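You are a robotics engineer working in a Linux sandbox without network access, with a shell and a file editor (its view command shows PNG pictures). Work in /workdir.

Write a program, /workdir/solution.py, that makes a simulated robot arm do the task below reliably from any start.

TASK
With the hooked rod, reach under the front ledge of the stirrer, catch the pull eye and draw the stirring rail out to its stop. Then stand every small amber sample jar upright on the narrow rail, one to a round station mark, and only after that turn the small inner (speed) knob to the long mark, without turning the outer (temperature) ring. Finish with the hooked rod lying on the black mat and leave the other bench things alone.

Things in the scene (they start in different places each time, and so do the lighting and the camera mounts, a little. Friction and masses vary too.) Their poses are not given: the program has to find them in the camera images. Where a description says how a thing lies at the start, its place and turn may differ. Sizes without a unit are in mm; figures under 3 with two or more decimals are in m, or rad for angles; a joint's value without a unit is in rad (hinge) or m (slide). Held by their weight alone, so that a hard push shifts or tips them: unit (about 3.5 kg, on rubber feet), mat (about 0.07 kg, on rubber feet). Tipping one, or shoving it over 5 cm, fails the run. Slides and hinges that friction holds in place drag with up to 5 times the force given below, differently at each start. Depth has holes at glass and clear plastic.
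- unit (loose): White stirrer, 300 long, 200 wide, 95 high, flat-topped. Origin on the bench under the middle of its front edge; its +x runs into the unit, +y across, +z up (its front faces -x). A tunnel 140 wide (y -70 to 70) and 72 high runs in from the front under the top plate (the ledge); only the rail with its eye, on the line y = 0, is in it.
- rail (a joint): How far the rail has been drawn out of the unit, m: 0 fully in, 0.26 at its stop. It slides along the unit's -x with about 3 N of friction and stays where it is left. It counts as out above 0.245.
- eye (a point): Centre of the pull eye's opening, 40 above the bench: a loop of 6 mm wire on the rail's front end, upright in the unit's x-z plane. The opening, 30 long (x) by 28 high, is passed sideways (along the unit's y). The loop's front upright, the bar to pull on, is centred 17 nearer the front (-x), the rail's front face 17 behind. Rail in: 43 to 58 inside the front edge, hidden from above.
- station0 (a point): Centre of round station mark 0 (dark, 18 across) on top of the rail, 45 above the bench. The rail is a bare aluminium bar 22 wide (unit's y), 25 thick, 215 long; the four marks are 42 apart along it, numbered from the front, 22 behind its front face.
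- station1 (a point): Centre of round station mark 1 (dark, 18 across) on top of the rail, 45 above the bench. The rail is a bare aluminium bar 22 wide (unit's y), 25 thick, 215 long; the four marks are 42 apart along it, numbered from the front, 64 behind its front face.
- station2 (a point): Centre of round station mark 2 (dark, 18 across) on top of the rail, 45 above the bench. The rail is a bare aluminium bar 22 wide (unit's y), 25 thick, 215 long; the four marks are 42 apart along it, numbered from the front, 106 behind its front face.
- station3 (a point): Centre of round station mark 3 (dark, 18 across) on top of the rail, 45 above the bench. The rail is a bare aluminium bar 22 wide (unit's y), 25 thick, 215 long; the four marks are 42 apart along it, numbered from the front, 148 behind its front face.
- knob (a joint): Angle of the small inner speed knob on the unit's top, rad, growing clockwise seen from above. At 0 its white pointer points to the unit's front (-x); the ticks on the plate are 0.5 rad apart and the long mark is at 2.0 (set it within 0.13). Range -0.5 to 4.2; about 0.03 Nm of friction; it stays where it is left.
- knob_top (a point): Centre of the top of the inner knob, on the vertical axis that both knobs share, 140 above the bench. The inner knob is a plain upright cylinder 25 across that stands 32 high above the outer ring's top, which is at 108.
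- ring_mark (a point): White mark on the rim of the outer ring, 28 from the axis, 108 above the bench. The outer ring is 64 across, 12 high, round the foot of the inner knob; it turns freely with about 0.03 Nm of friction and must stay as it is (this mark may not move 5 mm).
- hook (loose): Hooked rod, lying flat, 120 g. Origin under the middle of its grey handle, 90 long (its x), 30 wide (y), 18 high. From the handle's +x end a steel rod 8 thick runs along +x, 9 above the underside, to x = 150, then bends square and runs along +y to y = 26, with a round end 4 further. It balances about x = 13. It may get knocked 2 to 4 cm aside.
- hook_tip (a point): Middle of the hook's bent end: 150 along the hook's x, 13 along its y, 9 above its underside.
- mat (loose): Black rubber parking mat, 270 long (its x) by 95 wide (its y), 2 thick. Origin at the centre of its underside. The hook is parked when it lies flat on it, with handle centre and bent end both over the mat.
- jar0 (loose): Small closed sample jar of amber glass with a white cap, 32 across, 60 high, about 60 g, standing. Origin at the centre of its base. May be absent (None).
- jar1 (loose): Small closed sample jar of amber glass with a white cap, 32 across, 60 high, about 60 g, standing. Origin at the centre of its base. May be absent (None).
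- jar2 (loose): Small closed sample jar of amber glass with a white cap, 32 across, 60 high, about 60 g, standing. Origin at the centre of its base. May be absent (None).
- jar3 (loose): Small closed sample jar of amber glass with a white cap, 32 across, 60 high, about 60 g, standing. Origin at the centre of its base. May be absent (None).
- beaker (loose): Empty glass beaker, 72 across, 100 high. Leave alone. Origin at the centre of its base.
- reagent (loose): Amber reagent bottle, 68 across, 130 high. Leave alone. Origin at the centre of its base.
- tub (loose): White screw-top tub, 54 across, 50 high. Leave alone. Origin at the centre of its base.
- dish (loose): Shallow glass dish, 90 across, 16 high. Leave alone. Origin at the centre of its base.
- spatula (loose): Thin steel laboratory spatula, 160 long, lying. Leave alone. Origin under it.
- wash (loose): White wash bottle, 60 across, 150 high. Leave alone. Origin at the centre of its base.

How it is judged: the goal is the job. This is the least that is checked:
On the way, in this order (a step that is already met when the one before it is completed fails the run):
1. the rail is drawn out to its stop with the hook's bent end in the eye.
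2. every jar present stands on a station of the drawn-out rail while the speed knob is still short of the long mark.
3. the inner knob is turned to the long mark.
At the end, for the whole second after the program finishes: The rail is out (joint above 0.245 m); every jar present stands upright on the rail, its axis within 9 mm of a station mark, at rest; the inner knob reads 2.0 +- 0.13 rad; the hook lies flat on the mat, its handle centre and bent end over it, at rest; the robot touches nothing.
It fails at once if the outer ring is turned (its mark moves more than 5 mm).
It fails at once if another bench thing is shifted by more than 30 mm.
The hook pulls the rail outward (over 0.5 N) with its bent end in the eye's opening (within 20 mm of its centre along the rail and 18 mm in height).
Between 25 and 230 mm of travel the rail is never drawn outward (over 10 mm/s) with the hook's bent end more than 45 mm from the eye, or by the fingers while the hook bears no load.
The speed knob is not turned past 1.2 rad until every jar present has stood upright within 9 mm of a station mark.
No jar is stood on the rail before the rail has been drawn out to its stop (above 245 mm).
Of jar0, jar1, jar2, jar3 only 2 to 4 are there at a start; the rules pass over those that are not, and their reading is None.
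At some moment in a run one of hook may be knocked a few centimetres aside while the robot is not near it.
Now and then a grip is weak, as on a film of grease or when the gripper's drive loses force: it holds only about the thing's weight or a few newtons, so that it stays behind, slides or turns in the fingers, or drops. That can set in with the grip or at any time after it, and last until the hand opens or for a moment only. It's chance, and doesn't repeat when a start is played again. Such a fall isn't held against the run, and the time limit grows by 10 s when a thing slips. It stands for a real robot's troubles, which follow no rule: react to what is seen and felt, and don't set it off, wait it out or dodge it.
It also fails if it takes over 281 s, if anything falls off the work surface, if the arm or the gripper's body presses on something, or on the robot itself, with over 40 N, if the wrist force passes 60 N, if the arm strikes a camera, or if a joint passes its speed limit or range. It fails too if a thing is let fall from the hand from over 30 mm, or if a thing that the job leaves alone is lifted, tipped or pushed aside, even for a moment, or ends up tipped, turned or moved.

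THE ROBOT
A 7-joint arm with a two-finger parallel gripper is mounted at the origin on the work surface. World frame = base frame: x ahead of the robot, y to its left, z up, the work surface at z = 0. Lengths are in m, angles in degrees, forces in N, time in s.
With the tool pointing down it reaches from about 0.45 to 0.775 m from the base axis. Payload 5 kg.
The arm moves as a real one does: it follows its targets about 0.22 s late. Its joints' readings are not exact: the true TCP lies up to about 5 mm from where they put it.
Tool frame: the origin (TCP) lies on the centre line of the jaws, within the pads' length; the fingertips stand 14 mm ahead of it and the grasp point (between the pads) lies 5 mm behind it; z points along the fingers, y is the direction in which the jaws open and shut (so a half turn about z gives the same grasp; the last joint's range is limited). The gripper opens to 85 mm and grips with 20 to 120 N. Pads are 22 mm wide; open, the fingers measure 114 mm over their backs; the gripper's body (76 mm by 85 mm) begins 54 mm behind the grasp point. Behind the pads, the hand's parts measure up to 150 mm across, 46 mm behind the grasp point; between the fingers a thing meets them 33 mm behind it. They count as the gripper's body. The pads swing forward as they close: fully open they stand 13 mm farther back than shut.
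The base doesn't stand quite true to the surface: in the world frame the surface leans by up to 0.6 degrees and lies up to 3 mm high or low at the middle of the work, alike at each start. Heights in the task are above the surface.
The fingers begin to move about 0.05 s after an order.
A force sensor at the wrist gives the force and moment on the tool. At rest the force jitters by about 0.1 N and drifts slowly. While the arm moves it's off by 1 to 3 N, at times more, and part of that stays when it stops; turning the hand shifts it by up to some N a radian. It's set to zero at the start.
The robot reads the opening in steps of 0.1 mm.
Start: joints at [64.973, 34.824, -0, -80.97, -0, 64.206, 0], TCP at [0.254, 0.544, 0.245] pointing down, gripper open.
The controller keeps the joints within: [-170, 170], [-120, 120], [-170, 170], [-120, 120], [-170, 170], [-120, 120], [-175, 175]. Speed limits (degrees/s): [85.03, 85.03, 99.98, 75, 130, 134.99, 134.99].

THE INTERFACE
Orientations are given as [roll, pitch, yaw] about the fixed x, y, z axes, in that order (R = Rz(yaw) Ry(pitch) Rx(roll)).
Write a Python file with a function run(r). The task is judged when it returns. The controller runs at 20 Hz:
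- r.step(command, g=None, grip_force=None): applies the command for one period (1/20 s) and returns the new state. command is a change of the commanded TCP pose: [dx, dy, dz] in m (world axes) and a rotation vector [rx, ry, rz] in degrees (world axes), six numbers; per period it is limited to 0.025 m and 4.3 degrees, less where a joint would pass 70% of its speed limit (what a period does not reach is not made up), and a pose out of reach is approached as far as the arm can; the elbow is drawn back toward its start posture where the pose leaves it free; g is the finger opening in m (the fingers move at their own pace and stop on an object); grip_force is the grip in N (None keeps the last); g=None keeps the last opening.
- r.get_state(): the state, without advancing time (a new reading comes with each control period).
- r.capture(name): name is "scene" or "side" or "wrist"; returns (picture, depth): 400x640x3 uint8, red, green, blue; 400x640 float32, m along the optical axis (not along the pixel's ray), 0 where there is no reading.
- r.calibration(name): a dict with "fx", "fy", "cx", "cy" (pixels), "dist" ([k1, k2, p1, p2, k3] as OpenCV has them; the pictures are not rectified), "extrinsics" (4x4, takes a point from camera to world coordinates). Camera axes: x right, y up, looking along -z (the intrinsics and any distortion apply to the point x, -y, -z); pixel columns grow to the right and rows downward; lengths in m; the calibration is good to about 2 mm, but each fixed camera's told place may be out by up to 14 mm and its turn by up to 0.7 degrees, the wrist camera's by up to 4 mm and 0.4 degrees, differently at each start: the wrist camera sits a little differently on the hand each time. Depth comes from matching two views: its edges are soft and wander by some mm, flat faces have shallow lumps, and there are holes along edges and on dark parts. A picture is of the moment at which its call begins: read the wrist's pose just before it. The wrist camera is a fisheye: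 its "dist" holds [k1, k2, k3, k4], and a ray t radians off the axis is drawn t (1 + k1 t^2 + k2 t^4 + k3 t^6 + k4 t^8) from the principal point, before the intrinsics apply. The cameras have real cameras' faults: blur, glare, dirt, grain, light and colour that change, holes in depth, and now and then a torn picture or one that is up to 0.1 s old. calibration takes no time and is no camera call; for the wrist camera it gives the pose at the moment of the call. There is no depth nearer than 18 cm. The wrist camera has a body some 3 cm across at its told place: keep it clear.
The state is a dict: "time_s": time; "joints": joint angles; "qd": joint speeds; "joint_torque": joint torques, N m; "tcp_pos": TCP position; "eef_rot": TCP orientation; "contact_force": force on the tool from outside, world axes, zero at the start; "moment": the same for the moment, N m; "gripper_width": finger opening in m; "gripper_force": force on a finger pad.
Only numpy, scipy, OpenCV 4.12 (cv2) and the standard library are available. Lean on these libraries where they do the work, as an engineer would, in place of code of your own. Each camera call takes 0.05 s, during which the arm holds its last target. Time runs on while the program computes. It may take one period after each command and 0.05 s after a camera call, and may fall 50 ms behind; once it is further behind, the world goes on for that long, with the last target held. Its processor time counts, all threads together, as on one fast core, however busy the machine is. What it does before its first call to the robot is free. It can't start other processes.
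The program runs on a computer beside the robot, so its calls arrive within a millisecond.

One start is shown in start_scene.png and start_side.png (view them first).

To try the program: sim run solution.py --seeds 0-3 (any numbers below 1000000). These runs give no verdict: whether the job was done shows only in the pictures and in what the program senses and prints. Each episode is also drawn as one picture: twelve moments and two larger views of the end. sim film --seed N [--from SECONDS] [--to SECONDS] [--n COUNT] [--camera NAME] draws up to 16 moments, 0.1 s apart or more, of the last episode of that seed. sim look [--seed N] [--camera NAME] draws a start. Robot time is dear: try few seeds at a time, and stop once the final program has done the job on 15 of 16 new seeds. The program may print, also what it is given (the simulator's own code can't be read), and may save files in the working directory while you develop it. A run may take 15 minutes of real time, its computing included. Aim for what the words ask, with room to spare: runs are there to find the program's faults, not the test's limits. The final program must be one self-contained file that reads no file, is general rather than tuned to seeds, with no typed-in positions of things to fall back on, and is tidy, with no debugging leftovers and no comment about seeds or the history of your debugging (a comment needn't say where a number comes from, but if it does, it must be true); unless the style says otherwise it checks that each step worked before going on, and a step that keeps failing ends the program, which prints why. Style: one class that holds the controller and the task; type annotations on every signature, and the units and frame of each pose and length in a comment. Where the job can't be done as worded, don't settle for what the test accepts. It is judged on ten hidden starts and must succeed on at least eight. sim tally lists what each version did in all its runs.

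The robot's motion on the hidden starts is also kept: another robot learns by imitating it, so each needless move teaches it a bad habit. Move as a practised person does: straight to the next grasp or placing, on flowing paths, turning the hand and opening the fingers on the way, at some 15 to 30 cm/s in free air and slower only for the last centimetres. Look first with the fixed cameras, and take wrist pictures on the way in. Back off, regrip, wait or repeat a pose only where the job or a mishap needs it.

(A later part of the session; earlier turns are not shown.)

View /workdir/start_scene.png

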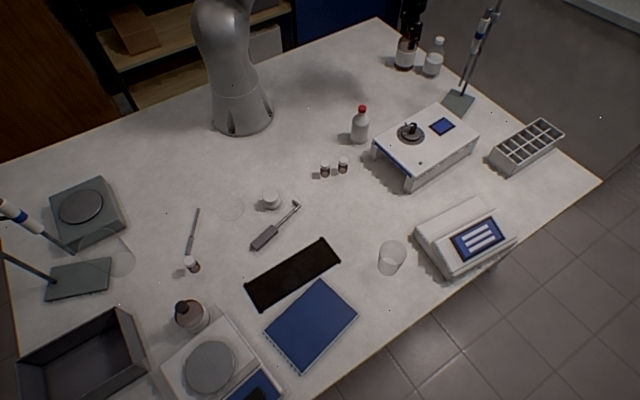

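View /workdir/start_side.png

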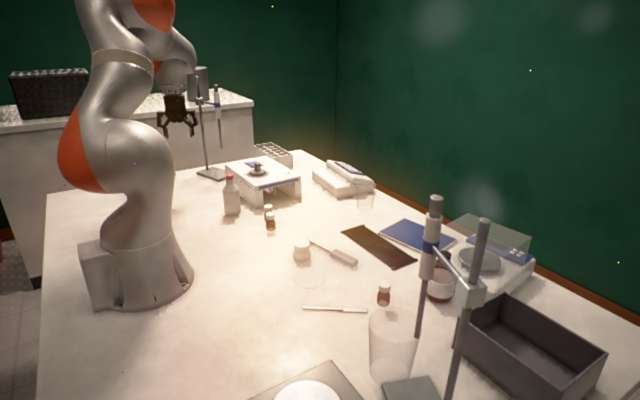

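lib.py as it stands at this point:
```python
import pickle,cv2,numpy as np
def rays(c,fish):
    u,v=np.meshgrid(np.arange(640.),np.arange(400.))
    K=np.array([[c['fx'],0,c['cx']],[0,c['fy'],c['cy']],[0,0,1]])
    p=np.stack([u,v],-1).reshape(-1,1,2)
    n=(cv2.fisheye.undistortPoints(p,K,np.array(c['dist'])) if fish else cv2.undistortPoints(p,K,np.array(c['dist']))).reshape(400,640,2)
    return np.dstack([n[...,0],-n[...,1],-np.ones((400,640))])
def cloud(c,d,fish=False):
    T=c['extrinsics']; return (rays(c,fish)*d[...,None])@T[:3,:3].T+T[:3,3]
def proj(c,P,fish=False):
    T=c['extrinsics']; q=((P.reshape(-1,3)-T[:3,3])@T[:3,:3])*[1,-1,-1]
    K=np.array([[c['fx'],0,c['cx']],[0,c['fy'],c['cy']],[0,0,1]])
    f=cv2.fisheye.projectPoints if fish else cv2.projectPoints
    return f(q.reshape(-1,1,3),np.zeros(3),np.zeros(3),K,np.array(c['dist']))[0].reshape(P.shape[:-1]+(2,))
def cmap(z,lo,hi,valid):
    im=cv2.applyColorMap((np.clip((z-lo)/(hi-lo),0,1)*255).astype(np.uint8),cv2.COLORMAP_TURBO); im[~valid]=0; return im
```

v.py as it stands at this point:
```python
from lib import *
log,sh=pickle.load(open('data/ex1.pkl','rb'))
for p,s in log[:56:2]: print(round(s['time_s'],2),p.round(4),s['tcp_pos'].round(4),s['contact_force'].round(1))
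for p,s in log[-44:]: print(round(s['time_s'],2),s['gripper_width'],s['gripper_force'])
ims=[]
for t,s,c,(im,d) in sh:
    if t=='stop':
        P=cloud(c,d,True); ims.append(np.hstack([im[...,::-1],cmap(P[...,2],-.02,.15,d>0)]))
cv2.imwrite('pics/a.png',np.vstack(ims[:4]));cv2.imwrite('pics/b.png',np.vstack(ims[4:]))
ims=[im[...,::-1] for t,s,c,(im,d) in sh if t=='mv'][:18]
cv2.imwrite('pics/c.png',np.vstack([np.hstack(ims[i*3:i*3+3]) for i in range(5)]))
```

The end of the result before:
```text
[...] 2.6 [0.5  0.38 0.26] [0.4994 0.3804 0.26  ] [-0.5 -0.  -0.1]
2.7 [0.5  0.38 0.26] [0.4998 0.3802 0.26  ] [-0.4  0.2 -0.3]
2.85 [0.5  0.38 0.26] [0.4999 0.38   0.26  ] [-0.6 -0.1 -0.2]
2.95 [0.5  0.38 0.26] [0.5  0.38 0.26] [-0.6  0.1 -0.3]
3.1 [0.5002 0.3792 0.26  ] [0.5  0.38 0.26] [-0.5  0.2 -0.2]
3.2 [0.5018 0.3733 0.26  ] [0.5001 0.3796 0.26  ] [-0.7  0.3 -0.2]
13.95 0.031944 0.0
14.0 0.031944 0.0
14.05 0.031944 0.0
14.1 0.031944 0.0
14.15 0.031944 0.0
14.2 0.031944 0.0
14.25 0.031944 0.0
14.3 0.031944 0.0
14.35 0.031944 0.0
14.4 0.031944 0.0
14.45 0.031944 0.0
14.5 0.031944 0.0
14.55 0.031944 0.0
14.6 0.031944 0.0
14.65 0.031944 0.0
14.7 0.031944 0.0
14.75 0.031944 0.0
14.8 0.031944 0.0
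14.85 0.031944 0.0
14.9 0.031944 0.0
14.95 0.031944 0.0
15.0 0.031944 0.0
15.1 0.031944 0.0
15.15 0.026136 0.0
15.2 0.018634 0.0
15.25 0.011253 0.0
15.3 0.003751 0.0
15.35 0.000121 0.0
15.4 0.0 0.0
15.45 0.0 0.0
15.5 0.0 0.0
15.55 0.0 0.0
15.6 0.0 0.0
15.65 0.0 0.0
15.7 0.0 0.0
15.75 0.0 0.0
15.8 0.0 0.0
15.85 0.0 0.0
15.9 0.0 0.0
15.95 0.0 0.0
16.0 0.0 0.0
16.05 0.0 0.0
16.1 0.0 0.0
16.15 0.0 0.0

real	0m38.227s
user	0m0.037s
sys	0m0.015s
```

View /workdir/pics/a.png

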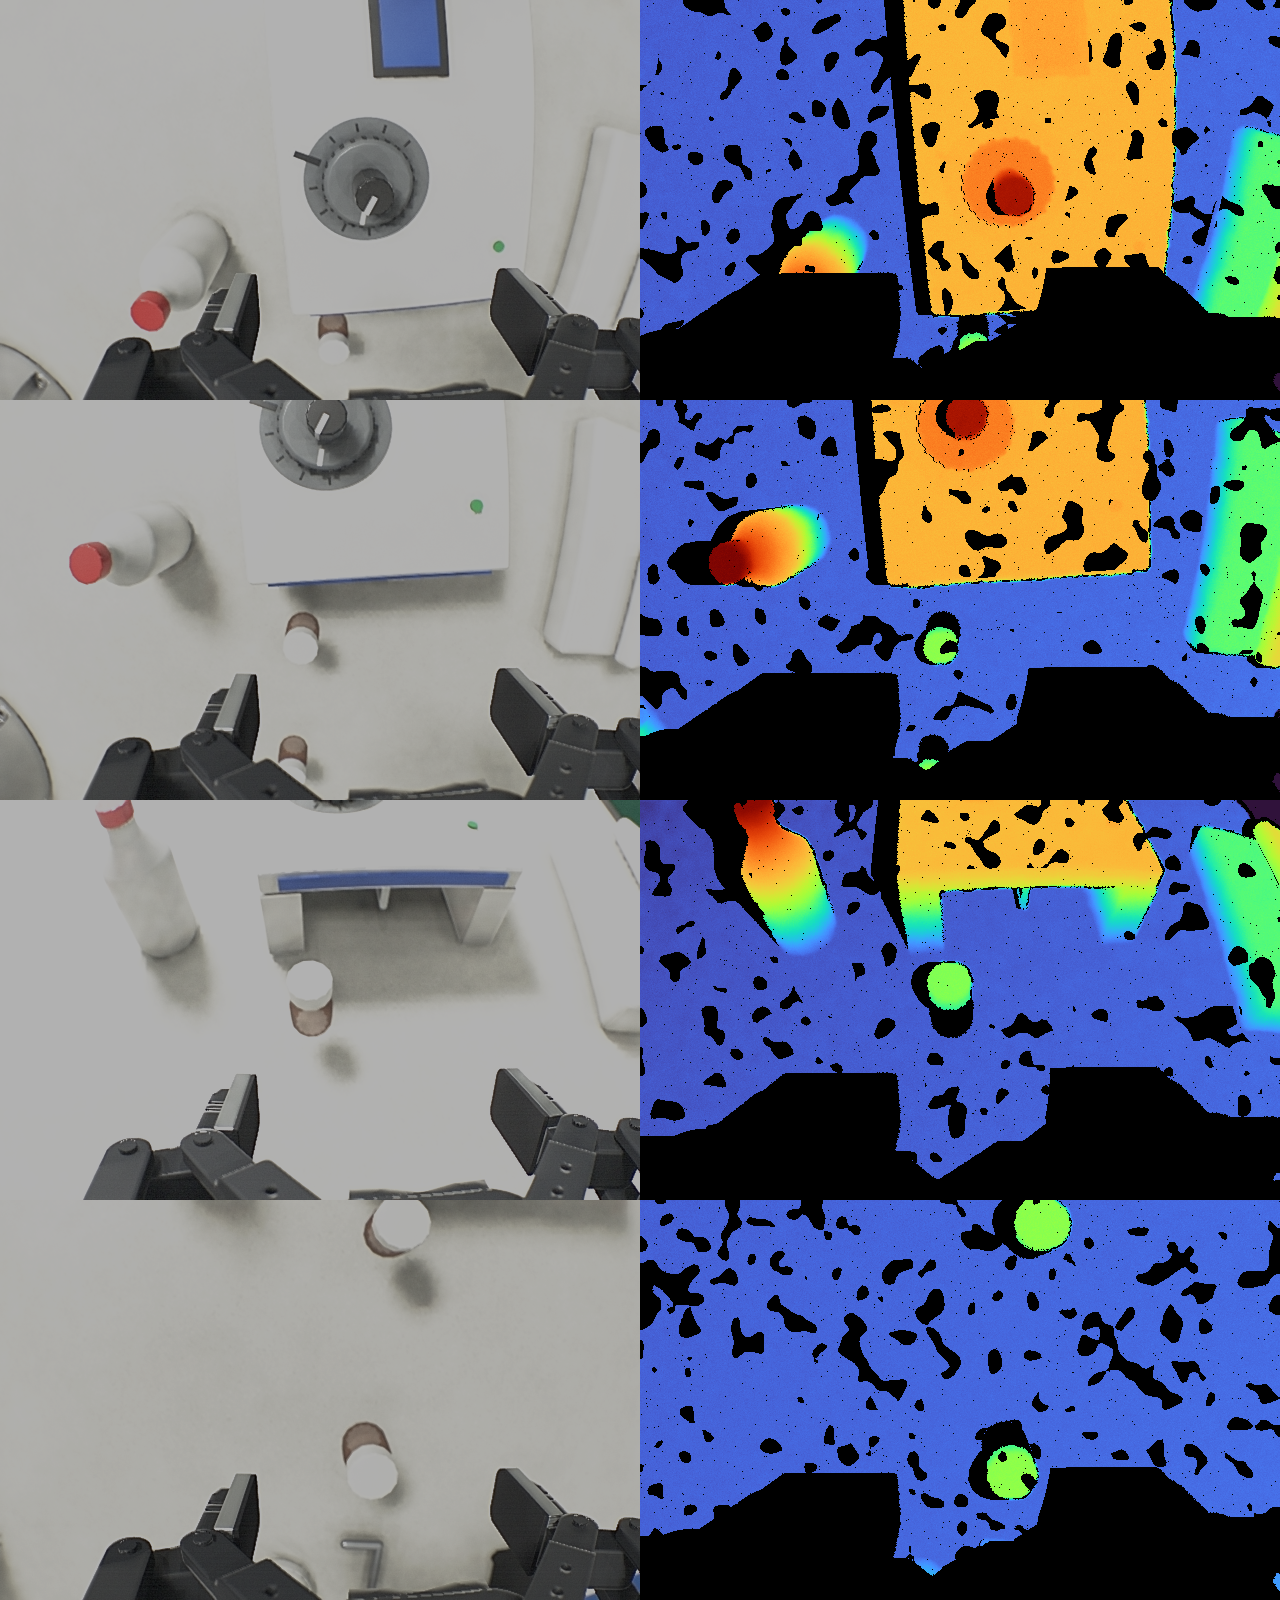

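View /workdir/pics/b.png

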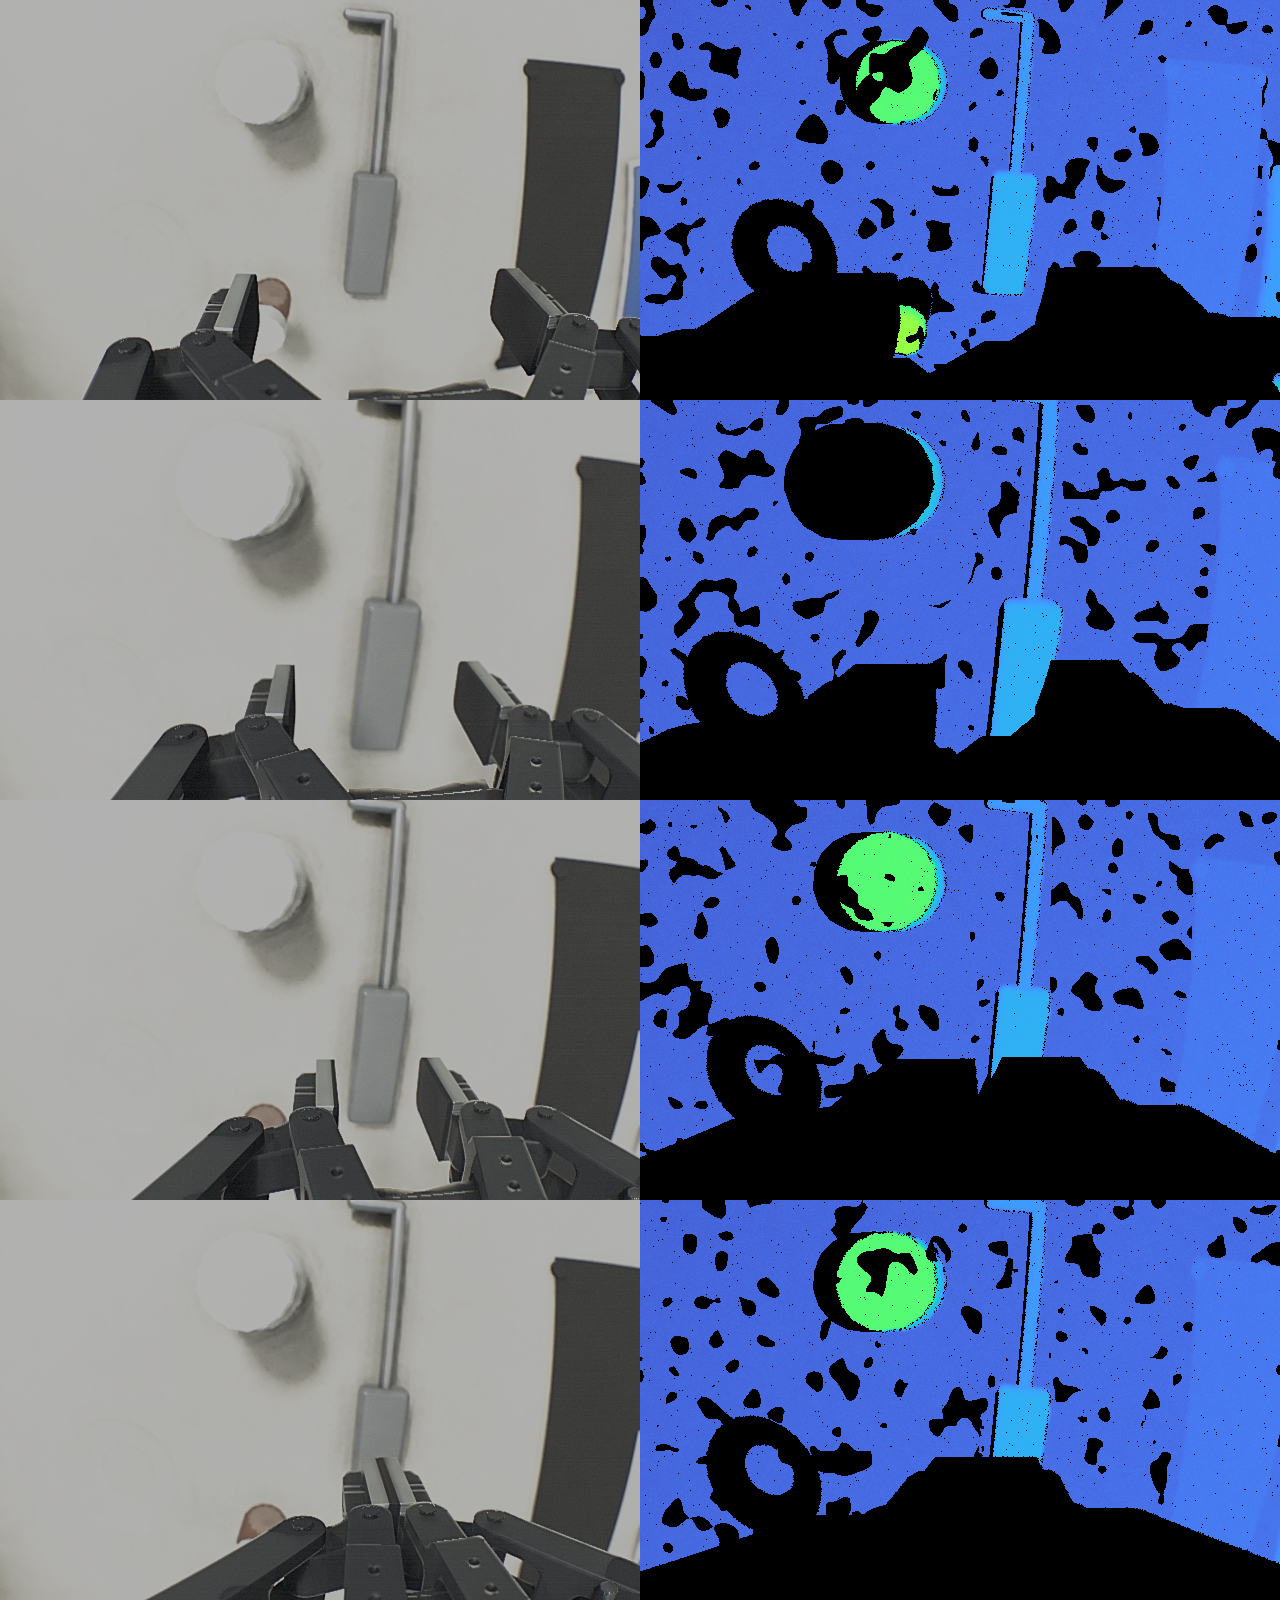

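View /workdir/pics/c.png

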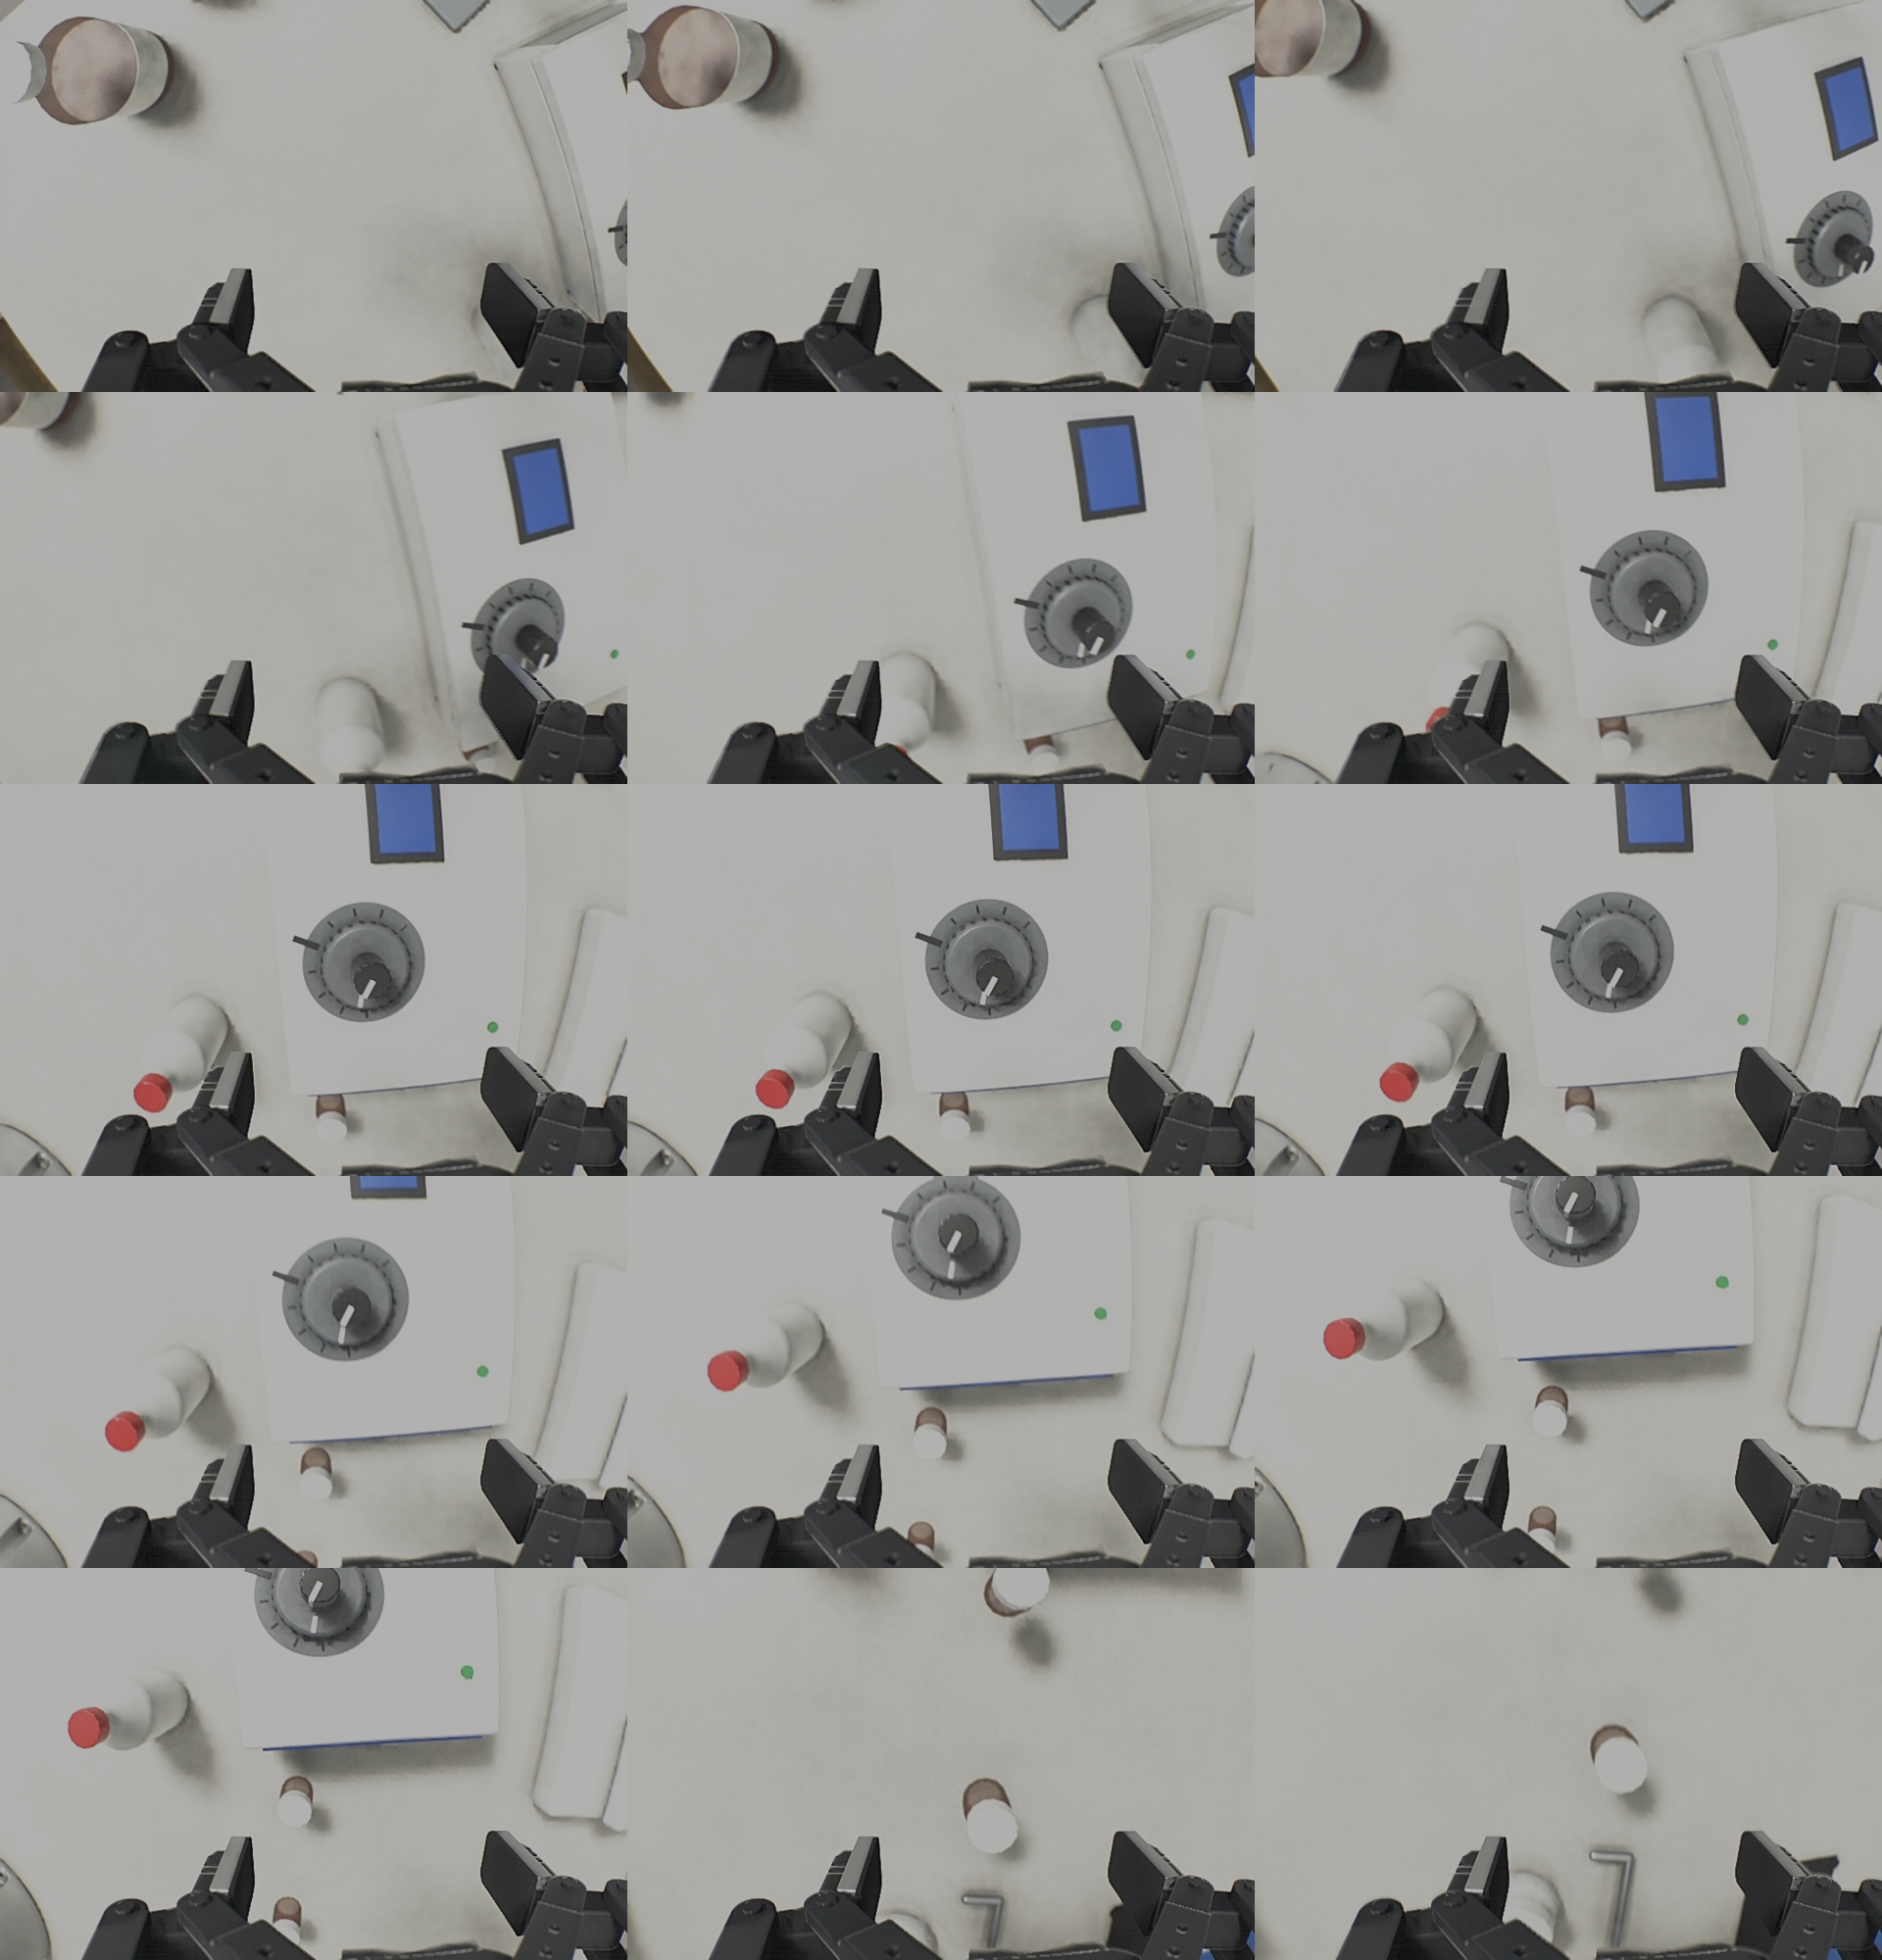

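```bash
cd /workdir; cat > v.py <<'E'
from lib import *
from scipy.spatial.transform import Rotation as Ro
np.set_printoptions(suppress=True,precision=4)
ims=[]
for k in range(12):
  d=pickle.load(open(f'data/g{k}.pkl','rb')); c,fr=d['wrist'];s=d['state']
  T=np.eye(4);T[:3,:3]=Ro.from_euler('xyz',s['eef_rot'],degrees=True).as_matrix();T[:3,3]=s['tcp_pos']
  M=np.linalg.inv(T)@c['extrinsics']
  P=cloud(c,fr[0][1],True); m=(fr[0][1]>0)&(abs(P[...,2])<.008)
  A=np.c_[P[m][:,:2]-[.3,.5],np.ones(m.sum())]; pl=np.linalg.lstsq(A,P[m][:,2],rcond=None)[0]
  t=P[...,2][(P[...,2]>.088)&(P[...,2]<.105)&(fr[0][1]>0)]
  print(k,M[:3,3],M[:3,2],c['fx'],s['gripper_width'],pl,np.median(t) if len(t) else 0)
  if k in(0,1,4,8):
    im=fr[0][0][...,::-1].astype(float); im=np.clip(im/np.median(im)*170,0,255).astype(np.uint8)
    big=cv2.resize(im,None,fx=4,fy=4,interpolation=cv2.INTER_CUBIC)
    c2=dict(c,extrinsics=M)
    for sy in(-1,1):
      for x in(-.011,.011):
        for z in(.001,-.036):
          for y in (.0427,.0502):
            u=proj(c2,np.array([[x,sy*y,z]]),True)[0]; cv2.circle(big,tuple(((u+.375)*4).round().astype(int)),2,(0,0,255),-1)
    ims.append(np.hstack([big[250*4:380*4,190*4:290*4],big[250*4:380*4,470*4:590*4]]))
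cv2.imwrite('pics/a.png',np.vstack([np.hstack(ims[:2]),np.hstack(ims[2:])]))
log,sh=pickle.load(open('data/ex1.pkl','rb'))
st=[x for x in sh if x[0]=='stop']
for t,s,c,(im,d) in st:
    P=cloud(c,d,True); m=(d>0)&(abs(P[...,2])<.005)
    A=np.c_[P[m][:,:2]-s['tcp_pos'][:2],np.ones(m.sum())]; pl=np.linalg.lstsq(A,P[m][:,2],rcond=None)[0];print(s['tcp_pos'],pl,np.std(A@pl-P[m][:,2]))
t,s,c,(im,d)=st[2];P=cloud(c,d,True)
cv2.imwrite('pics/b.png',cv2.resize(im[60:260,240:540,::-1],None,fx=4,fy=4,interpolation=cv2.INTER_CUBIC))
print(P[84:112:2,383]); print(P[80,383])
E
python3 v.py
```

View /workdir/pics/a.png

```text
0 [ 0.0688 -0.0196 -0.1273] [ 0.2732 -0.0017 -0.962 ] 419.3 0.085426 [ 0.0038  0.0018 -0.002 ] 0.09364279436350897
1 [ 0.0688 -0.0196 -0.1273] [ 0.2732 -0.0017 -0.962 ] 419.3 0.085426 [ 0.007  -0.0003 -0.001 ] 0.09490456738803754
2 [ 0.0688 -0.0196 -0.1273] [ 0.2732 -0.0017 -0.962 ] 419.3 0.085426 [ 0.0118 -0.0008 -0.0024] 0.09406445991497214
3 [ 0.0688 -0.0196 -0.1273] [ 0.2732 -0.0017 -0.962 ] 419.3 0.085426 [ 0.0057  0.0001 -0.001 ] 0.0949264806464587
4 [ 0.0688 -0.0196 -0.1273] [ 0.2732 -0.0017 -0.962 ] 419.3 0.085426 [ 0.0064 -0.0005 -0.0059] 0.09019959832562663
5 [ 0.0688 -0.0196 -0.1273] [ 0.2732 -0.0017 -0.962 ] 419.3 0.085426 [ 0.0098  0.0005 -0.0036] 0.09289078898529235
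6 [ 0.0688 -0.0196 -0.1273] [ 0.2732 -0.0017 -0.962 ] 419.3 0.085426 [ 0.0062 -0.0004  0.0015] 0.09325935137290456
7 [ 0.0688 -0.0196 -0.1273] [ 0.2732 -0.0017 -0.962 ] 419.3 0.085426 [ 0.0084 -0.0038  0.0001] 0.08852076554124805
8 [ 0.0688 -0.0196 -0.1273] [ 0.2732 -0.0017 -0.962 ] 419.3 0.085426 [ 0.0118 -0.0019 -0.0013] 0.09569250819673619
9 [ 0.0688 -0.0196 -0.1273] [ 0.2732 -0.0017 -0.962 ] 419.3 0.085426 [ 0.0121  0.0038 -0.0005] 0.09610685779872141
10 [ 0.0688 -0.0196 -0.1273] [ 0.2732 -0.0017 -0.962 ] 419.3 0.085426 [ 0.0064  0.0019 -0.0043] 0.091583178453266
11 [ 0.0688 -0.0196 -0.1273] [ 0.2732 -0.0017 -0.962 ] 419.3 0.085426 [ 0.0136 -0.0029 -0.0016] 0.09538038899266921
[0.5  0.38 0.26] [ 0.005  -0.0014 -0.    ] 0.0008541824866500078
[0.53 0.27 0.26] [ 0.0056 -0.0022  0.0005] 0.0008573917009587778
[0.52 0.1  0.15] [ 0.009  -0.0047 -0.0009] 0.0008339604757824152
[0.47 0.1  0.15] [ 0.0056 -0.0035  0.0007] 0.0007143811102805164
[ 0.47 -0.14  0.16] [ 0.0069 -0.006   0.0019] 0.0008271958784211118
[ 0.47 -0.14  0.09] [ 0.0076 -0.0058  0.0019] 0.0007831803403145624
[ 0.47 -0.14  0.12] [ 0.0073 -0.0059  0.0019] 0.0008091191260122108
[ 0.47 -0.14  0.12] [ 0.0073 -0.0057  0.0019] 0.0008010936998134912
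[[0.5456 0.2691 0.0788]
 [0.5463 0.2708 0.075 ]
 [0.5508 0.2904 0.053 ]
 [0.5527 0.2979 0.0431]
 [0.553  0.2979 0.0407]
 [0.5534 0.2987 0.0375]
 [0.5535 0.2977 0.0361]
 [0.5537 0.2973 0.034 ]
 [0.554  0.2975 0.0314]
 [0.5544 0.2978 0.0286]
 [0.5549 0.2985 0.0253]
 [0.5551 0.298  0.0232]
 [0.5004 0.0587 0.2887]
 [0.5591 0.3126 0.0015]]
[0.5452 0.2693 0.0827]
```

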